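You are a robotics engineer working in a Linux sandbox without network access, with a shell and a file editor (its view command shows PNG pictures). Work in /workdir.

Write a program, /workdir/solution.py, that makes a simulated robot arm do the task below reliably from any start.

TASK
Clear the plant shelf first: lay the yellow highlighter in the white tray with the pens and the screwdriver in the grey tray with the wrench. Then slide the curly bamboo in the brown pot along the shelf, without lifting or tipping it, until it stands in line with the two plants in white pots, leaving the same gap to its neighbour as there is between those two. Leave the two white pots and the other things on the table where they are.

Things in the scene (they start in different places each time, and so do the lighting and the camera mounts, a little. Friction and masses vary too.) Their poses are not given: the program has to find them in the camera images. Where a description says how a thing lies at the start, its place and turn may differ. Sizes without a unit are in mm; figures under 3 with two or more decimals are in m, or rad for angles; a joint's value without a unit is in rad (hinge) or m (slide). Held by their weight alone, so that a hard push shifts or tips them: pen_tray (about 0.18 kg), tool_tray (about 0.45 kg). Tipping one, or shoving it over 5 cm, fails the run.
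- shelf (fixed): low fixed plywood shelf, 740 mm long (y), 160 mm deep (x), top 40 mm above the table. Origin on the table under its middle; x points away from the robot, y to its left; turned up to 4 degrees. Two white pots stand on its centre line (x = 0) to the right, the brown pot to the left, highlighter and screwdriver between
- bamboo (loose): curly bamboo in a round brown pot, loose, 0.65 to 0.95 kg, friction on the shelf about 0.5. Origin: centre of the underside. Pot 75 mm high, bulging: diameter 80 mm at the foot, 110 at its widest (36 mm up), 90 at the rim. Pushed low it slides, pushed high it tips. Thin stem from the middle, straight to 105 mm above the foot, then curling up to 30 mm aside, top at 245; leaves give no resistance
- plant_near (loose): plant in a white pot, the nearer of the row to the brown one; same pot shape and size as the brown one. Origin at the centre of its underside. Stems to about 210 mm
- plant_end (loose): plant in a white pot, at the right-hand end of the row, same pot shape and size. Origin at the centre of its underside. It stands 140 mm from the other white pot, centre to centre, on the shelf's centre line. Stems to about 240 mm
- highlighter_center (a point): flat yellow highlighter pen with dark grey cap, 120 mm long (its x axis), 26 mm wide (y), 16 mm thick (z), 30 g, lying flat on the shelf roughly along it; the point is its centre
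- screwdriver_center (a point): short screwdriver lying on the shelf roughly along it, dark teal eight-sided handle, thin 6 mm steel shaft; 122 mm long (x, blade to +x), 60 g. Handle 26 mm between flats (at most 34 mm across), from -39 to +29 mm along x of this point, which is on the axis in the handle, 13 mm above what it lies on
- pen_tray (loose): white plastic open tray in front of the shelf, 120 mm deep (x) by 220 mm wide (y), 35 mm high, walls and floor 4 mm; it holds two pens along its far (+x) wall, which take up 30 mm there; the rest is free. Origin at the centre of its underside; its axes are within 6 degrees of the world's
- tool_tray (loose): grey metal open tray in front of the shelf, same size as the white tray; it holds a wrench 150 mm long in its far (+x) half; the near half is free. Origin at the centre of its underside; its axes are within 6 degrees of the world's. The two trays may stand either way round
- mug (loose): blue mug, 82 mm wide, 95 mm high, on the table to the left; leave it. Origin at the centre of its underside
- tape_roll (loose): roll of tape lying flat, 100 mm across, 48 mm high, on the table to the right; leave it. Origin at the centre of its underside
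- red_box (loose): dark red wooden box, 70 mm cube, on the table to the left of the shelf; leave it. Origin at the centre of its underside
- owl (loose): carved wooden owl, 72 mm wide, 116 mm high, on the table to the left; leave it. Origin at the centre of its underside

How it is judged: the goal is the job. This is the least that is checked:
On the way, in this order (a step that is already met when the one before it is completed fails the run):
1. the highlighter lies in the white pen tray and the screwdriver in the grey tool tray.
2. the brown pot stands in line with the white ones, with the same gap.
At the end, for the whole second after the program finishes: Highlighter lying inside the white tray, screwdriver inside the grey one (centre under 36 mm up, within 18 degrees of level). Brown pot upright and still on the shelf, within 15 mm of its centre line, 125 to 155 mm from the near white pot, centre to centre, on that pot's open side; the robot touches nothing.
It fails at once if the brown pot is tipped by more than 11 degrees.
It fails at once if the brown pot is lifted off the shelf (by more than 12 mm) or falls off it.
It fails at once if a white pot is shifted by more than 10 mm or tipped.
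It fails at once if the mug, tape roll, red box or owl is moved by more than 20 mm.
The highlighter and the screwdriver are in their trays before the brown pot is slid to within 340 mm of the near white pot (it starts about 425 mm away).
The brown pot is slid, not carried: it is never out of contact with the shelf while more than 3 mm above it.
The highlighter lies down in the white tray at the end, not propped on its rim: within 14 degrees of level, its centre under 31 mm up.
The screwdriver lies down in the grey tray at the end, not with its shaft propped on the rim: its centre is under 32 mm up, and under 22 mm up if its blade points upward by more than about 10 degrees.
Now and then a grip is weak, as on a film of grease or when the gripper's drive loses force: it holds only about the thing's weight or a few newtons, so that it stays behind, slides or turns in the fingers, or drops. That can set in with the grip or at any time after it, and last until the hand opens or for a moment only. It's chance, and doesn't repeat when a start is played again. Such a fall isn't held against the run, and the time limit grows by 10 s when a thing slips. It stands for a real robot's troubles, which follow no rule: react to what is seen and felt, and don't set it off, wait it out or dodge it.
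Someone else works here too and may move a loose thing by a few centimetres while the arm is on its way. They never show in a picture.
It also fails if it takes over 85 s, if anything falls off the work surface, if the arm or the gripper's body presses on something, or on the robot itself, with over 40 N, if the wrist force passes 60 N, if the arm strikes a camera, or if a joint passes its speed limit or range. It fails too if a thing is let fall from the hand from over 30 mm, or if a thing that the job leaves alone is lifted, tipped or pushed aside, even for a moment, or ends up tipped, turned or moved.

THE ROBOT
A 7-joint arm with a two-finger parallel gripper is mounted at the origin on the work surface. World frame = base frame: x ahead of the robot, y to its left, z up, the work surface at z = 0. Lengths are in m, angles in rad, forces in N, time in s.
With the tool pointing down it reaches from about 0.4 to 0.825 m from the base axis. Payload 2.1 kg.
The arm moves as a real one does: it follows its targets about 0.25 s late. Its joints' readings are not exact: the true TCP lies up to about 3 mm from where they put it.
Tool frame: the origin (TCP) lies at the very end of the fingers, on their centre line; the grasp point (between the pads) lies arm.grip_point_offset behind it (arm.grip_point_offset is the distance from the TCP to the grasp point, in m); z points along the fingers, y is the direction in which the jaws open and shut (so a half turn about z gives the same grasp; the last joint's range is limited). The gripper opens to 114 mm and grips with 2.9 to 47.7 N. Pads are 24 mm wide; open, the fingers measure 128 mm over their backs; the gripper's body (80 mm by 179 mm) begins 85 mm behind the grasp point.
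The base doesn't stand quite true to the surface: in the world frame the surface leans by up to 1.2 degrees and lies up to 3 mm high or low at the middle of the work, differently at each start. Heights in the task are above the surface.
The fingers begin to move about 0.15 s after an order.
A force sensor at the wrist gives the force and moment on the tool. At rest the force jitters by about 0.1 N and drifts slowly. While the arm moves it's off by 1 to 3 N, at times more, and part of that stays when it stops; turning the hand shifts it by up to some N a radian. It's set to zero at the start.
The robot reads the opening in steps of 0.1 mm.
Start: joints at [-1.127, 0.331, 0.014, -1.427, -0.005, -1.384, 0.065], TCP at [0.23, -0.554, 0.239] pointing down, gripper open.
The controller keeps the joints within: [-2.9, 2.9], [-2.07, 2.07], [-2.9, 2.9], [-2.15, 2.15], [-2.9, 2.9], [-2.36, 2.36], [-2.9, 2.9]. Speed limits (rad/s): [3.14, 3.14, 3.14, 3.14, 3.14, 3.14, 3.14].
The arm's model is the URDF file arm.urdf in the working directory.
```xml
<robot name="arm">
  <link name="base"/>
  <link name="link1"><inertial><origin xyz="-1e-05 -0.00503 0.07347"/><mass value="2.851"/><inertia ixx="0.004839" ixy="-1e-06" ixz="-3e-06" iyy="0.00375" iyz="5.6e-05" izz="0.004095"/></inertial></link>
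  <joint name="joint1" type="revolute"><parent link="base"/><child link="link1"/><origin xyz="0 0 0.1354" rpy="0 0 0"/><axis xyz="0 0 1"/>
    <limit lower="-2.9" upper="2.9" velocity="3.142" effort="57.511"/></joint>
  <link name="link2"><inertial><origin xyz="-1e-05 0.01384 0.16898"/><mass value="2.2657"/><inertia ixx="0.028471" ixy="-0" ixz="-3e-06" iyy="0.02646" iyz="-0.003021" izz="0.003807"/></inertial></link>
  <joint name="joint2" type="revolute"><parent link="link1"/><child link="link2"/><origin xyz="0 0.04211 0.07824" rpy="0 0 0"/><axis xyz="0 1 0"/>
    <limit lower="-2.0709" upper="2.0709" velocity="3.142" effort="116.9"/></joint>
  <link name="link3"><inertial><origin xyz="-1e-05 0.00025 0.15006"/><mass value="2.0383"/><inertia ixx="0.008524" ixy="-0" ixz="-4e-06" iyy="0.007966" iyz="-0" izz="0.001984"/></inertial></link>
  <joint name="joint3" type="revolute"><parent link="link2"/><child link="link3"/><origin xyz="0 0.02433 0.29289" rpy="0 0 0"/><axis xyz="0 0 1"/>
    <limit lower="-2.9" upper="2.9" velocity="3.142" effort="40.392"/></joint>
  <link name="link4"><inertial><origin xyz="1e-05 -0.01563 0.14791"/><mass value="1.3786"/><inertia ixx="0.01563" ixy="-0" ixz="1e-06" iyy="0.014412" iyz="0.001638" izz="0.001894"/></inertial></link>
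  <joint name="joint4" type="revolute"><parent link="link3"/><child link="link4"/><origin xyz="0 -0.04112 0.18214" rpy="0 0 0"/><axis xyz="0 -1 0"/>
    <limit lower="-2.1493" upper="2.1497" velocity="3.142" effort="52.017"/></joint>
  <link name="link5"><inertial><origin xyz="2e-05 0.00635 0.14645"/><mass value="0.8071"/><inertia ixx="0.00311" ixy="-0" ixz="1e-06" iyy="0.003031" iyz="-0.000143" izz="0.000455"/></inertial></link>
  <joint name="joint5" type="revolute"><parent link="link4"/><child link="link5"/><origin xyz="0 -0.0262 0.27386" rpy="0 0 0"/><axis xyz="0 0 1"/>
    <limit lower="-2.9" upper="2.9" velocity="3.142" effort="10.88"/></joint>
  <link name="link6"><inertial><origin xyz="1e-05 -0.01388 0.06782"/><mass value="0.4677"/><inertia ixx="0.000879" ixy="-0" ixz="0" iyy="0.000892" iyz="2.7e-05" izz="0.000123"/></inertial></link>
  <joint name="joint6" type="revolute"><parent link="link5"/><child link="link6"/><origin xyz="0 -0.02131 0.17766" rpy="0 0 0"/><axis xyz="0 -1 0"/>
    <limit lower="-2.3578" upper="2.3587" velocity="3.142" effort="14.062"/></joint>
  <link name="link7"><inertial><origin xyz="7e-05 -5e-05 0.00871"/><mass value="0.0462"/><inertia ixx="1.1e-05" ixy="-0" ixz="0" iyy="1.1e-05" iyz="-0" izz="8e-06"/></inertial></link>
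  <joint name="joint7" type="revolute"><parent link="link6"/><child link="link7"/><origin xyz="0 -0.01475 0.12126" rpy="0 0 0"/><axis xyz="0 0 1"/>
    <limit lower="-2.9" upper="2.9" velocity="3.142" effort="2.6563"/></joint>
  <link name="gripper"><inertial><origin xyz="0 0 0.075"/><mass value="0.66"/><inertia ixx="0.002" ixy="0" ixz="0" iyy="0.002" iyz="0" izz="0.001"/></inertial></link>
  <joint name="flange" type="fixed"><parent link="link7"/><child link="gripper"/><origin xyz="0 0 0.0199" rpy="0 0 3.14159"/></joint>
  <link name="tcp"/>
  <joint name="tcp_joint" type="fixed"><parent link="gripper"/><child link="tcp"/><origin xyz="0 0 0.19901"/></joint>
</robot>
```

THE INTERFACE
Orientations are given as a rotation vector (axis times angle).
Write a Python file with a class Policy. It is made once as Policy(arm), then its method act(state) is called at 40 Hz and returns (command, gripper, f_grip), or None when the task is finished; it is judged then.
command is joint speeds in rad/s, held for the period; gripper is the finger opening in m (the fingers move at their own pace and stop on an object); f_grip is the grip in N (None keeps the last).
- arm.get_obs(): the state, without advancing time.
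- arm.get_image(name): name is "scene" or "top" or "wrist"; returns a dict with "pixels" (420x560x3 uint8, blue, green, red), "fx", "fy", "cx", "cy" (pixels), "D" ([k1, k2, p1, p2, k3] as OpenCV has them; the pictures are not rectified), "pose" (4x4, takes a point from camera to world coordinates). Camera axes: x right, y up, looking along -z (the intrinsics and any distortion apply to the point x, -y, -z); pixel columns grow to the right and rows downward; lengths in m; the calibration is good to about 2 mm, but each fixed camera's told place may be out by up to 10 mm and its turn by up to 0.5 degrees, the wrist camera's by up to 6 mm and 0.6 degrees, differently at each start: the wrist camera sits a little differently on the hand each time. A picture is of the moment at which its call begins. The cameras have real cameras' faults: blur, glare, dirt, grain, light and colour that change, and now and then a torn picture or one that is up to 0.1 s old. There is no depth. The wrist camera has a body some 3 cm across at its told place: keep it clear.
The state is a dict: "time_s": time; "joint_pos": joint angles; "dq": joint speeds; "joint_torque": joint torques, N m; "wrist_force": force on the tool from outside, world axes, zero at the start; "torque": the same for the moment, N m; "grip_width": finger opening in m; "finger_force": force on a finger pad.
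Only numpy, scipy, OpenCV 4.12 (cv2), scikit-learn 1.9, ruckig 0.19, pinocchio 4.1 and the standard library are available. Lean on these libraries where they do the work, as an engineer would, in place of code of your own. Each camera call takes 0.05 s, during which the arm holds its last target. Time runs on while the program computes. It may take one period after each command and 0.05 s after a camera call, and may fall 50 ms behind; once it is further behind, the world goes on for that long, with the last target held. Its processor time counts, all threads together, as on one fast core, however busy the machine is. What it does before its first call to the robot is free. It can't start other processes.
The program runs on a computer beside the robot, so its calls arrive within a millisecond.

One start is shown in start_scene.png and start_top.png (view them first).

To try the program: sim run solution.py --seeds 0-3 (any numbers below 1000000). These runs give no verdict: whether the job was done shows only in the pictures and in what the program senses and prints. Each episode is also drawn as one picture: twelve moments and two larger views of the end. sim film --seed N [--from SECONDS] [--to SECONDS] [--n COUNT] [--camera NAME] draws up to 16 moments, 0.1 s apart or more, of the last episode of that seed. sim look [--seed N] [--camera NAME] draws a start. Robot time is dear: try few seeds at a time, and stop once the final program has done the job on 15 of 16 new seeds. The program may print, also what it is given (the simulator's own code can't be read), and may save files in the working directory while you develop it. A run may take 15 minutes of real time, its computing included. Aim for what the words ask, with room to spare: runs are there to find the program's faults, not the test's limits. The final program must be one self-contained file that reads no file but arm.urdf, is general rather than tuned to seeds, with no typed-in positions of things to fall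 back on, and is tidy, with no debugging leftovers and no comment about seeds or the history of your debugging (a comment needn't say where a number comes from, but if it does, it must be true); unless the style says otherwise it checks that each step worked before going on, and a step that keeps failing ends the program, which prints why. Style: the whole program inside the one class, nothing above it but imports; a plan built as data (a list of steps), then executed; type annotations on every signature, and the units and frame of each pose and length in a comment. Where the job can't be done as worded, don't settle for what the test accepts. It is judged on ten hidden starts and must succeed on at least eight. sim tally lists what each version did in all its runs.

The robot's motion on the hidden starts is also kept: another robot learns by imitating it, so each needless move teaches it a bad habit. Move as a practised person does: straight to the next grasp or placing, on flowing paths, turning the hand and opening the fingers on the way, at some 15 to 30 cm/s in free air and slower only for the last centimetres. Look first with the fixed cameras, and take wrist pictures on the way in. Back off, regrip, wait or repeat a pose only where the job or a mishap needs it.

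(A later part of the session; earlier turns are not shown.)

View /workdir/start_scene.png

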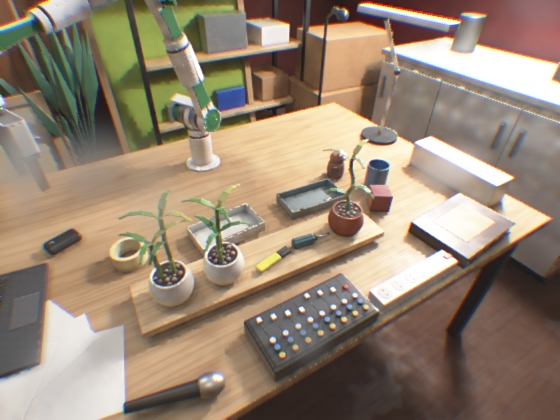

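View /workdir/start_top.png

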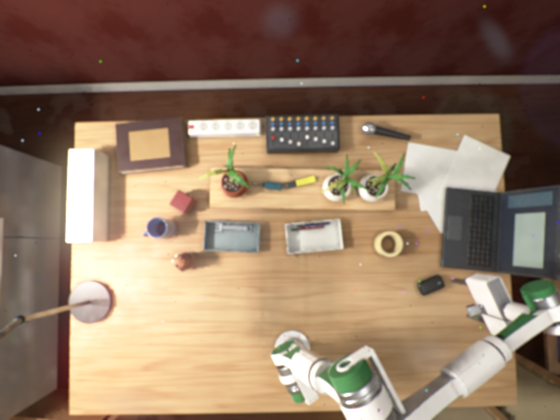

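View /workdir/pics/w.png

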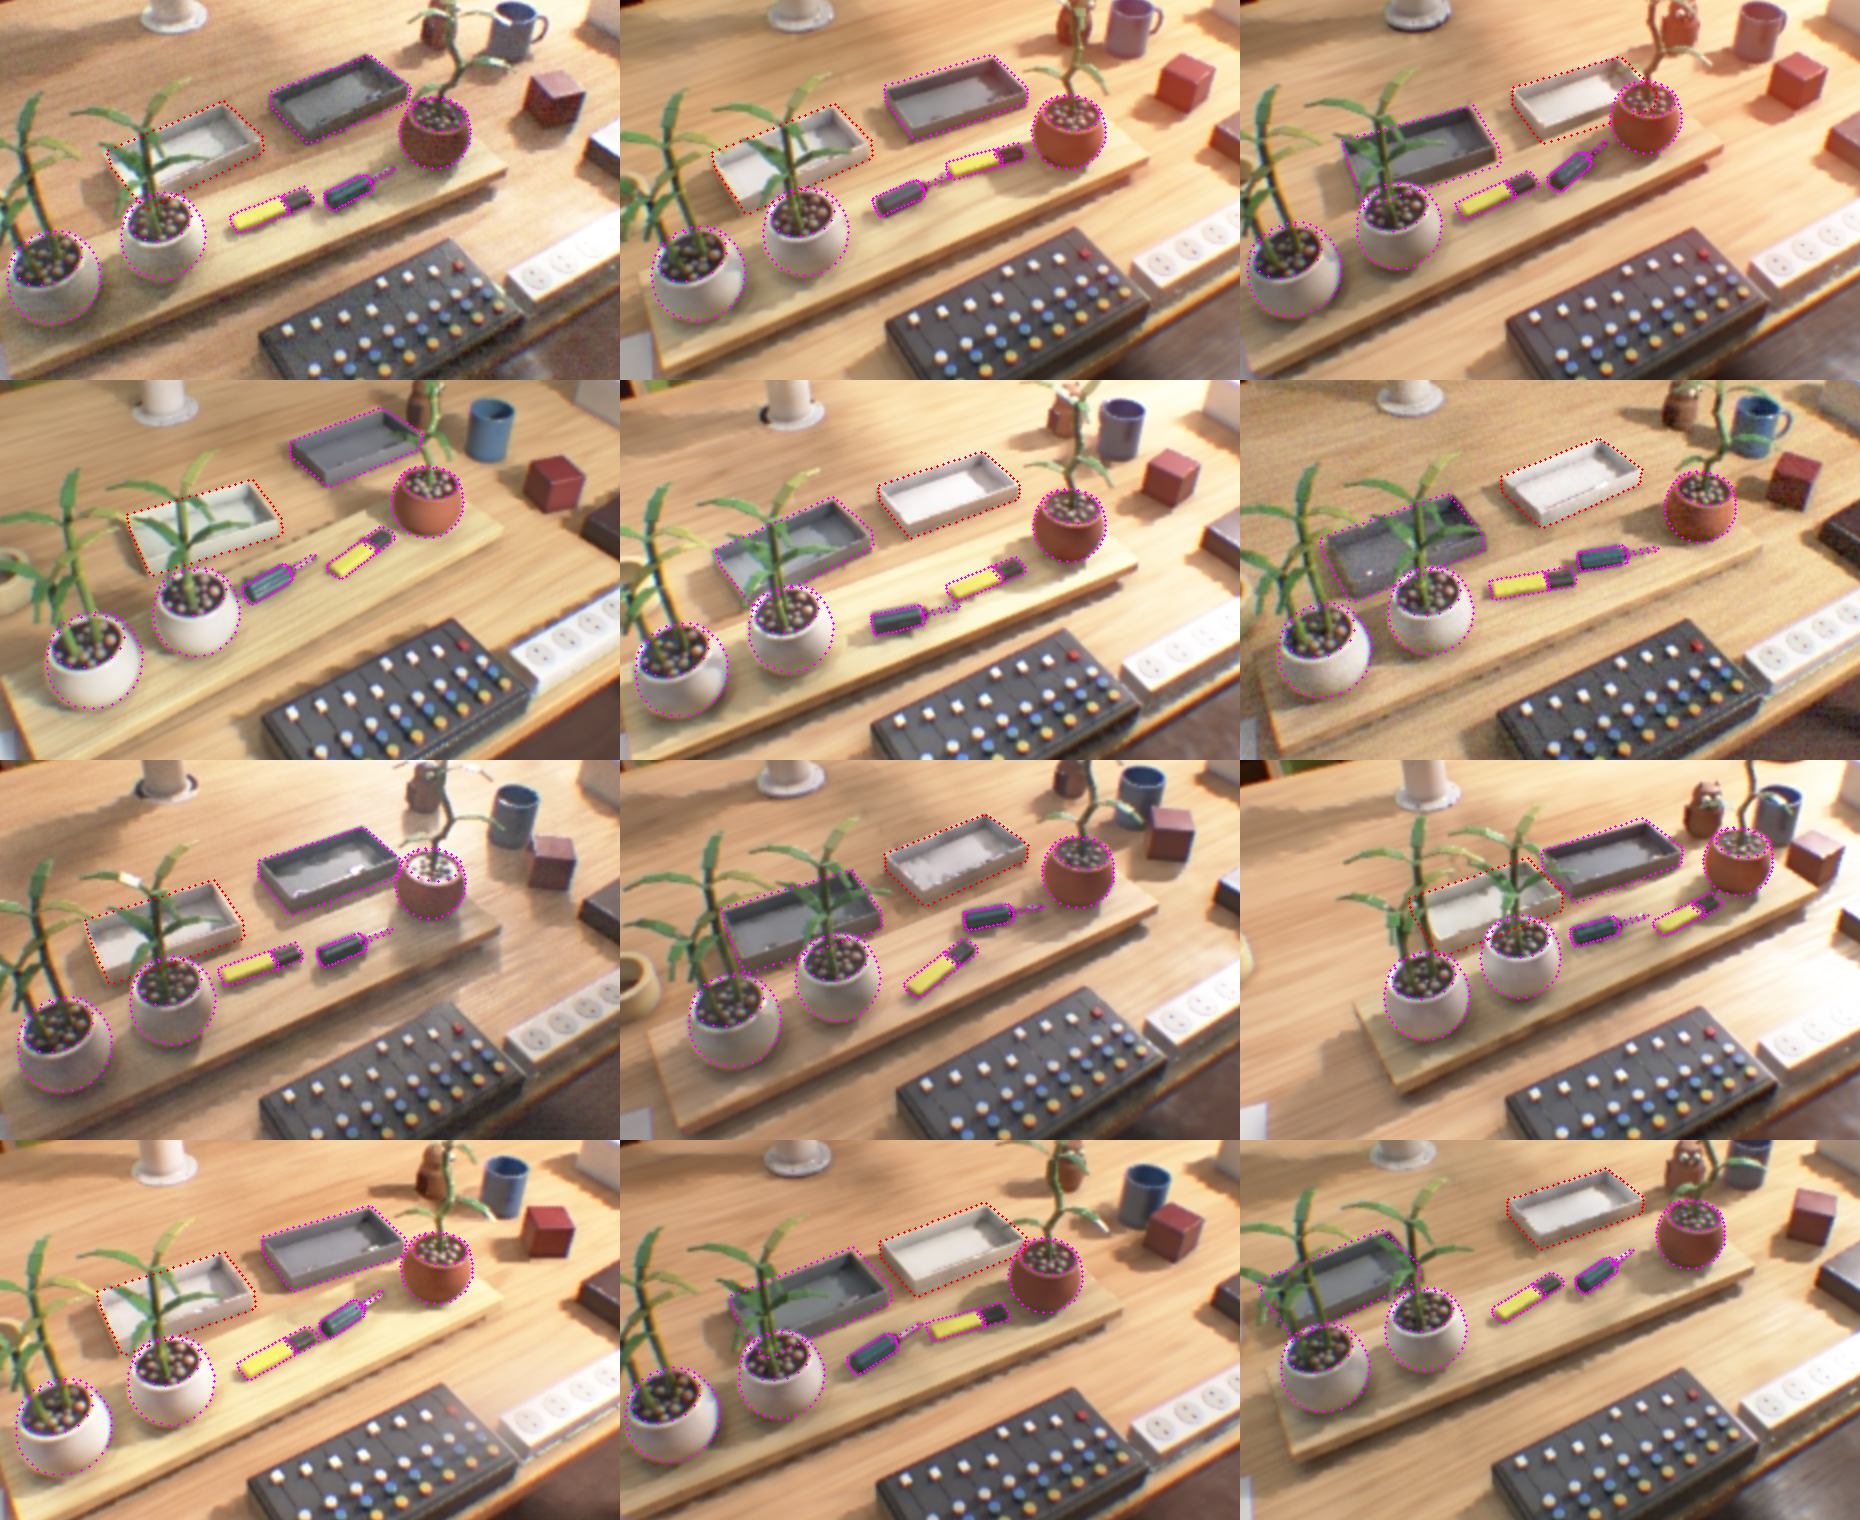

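```bash
cd /workdir; cat > t2.py <<'E'
from t1 import *
out=[]
for i in (0,1,3,5,6,11):
    d=D[i];a=A();a.d=d;P=Policy(a);vs=[P.look('scene'),P.look('top')]
    P.find_pots(vs);row=[]
    for k,c in enumerate(('scene','top')):
      for n in P.POTS:
        v=vs[k];f=P.locate(v,n,P.poses[n],.021)
        img=cv2.resize(d[c]['pixels'],None,fx=6,fy=6,interpolation=cv2.INTER_CUBIC);draw(P,v,{n:f.pose},img,6)
        u=cv2.projectPoints(((f.pose[:3]+[0,0,.04]-v.eye)@v.axes.T)[None],np.zeros(3),np.zeros(3),v.matrix,v.distortion)[0][0,0]*6
        u=u.astype(int);row.append(img[u[1]-155:u[1]+155,u[0]-155:u[0]+155])
    out.append(np.hstack(row))
cv2.imwrite('pics/w.png',np.vstack(out))
# shelf direction by its long edges
for i,d in enumerate(D):
    a=A();a.d=d;P=Policy(a);vs=[P.look('scene'),P.look('top')];P.find_pots(vs)
    near=P.poses['plant_near'];r=[]
    for v in vs:
        f=P.locate(v,'plant_near',near,.021).pose;g=P.locate(v,'plant_end',P.poses['plant_end'],.021).pose
        c=.002;pt=P.rectify(v,f[:3],np.array([70,250]),c);L=np.log(pt[...,:3]+10)
        G=cv2.Sobel(L,-1,1,0,ksize=3)[250-80:250+240];ys=np.arange(-80,240)
        S=[]
        angs=np.arange(-.09,.0901,.002)
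        for an in angs:
            W=cv2.warpAffine(G,np.array([[1,an,-80*an],[0,1,0]]),(141,320),flags=cv2.INTER_LINEAR|cv2.WARP_INVERSE_MAP)
            pr=np.linalg.norm(np.clip(W,-.3,.3).mean(0),axis=1);S.append(pr[25:36].max()+pr[105:116].max())
        S=np.array(S);r+=[angs[S.argmax()],S.max()/np.median(S),np.arctan2(*(f-g)[:2])]
    print(i,np.array(r))
E
python t2.py
```

View /workdir/pics/w.png

```text
0 [0.022 1.789 0.022 0.044 2.351 0.053]
1 [0.008 1.644 0.004 0.022 2.009 0.04 ]
2 [-0.028  1.368 -0.033 -0.034  2.323 -0.04 ]
3 [-0.06   2.952 -0.054 -0.052  2.18  -0.06 ]
4 [0.042 1.779 0.048 0.064 2.855 0.071]
5 [0.012 1.572 0.018 0.04  2.037 0.039]
6 [0.    1.602 0.006 0.012 1.973 0.007]
7 [0.02  1.484 0.022 0.038 2.23  0.029]
8 [-0.018  1.312 -0.029 -0.028  2.478 -0.028]
9 [-0.032  1.475 -0.026 -0.022  2.178 -0.026]
10 [0.034 1.467 0.028 0.02  2.508 0.013]
11 [0.04  1.588 0.023 0.042 3.625 0.059]
```

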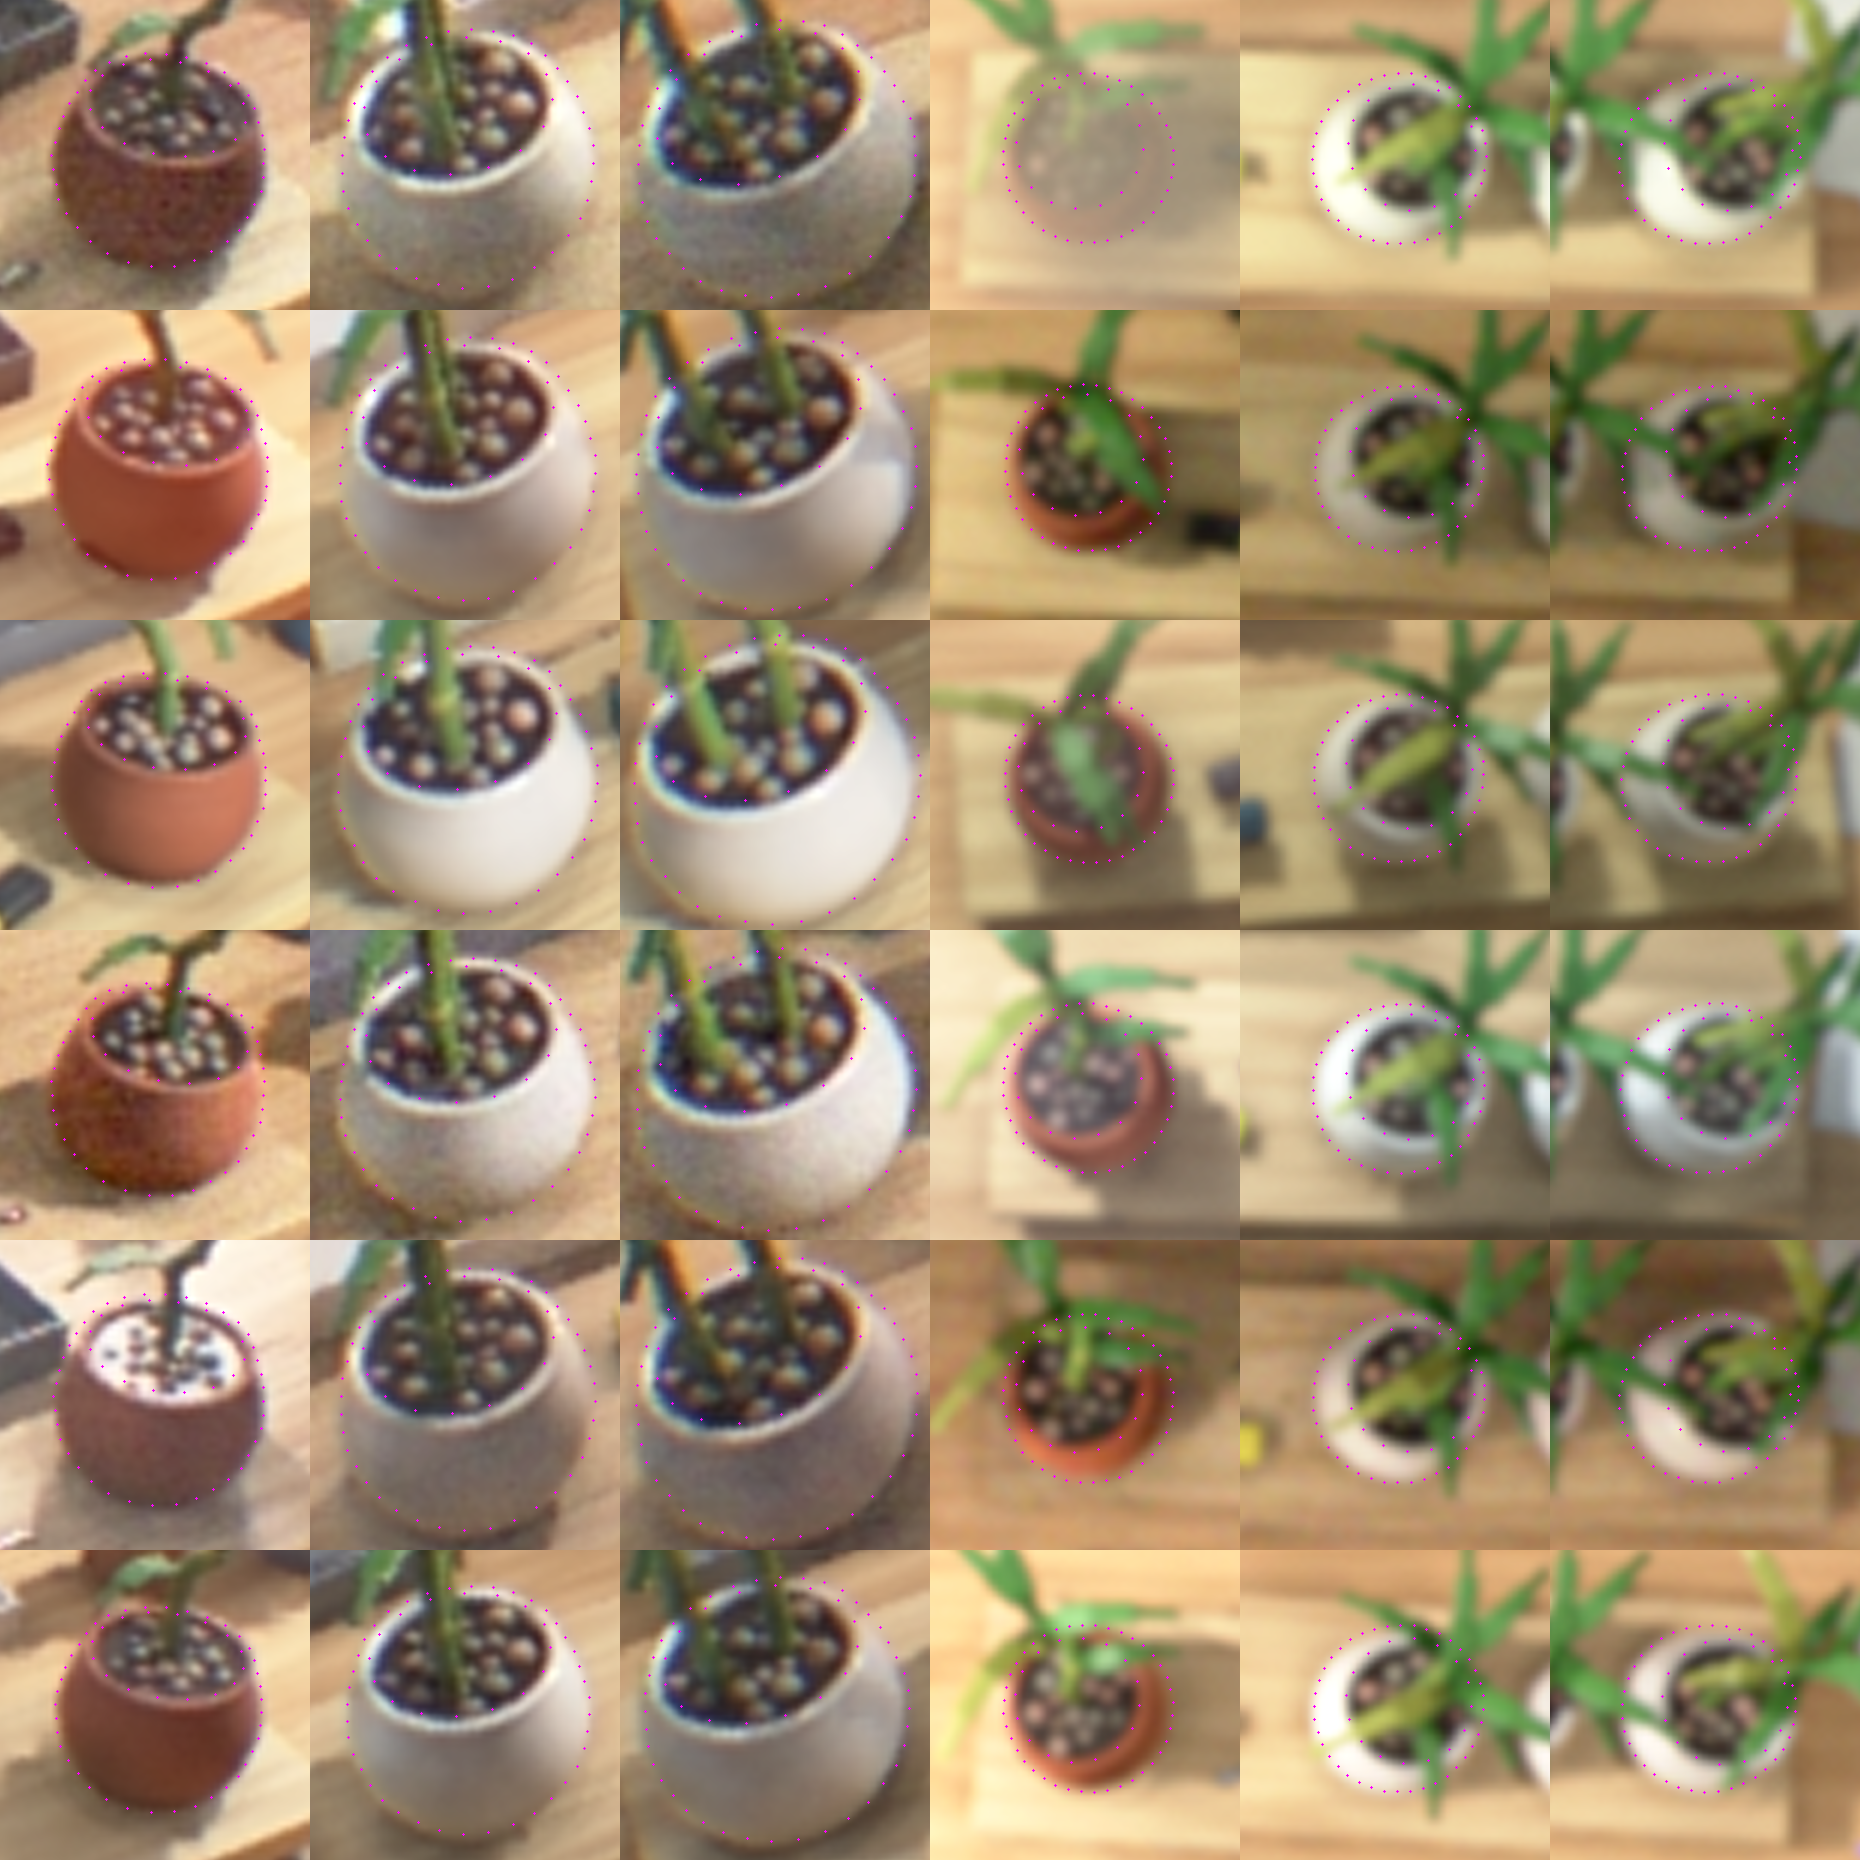

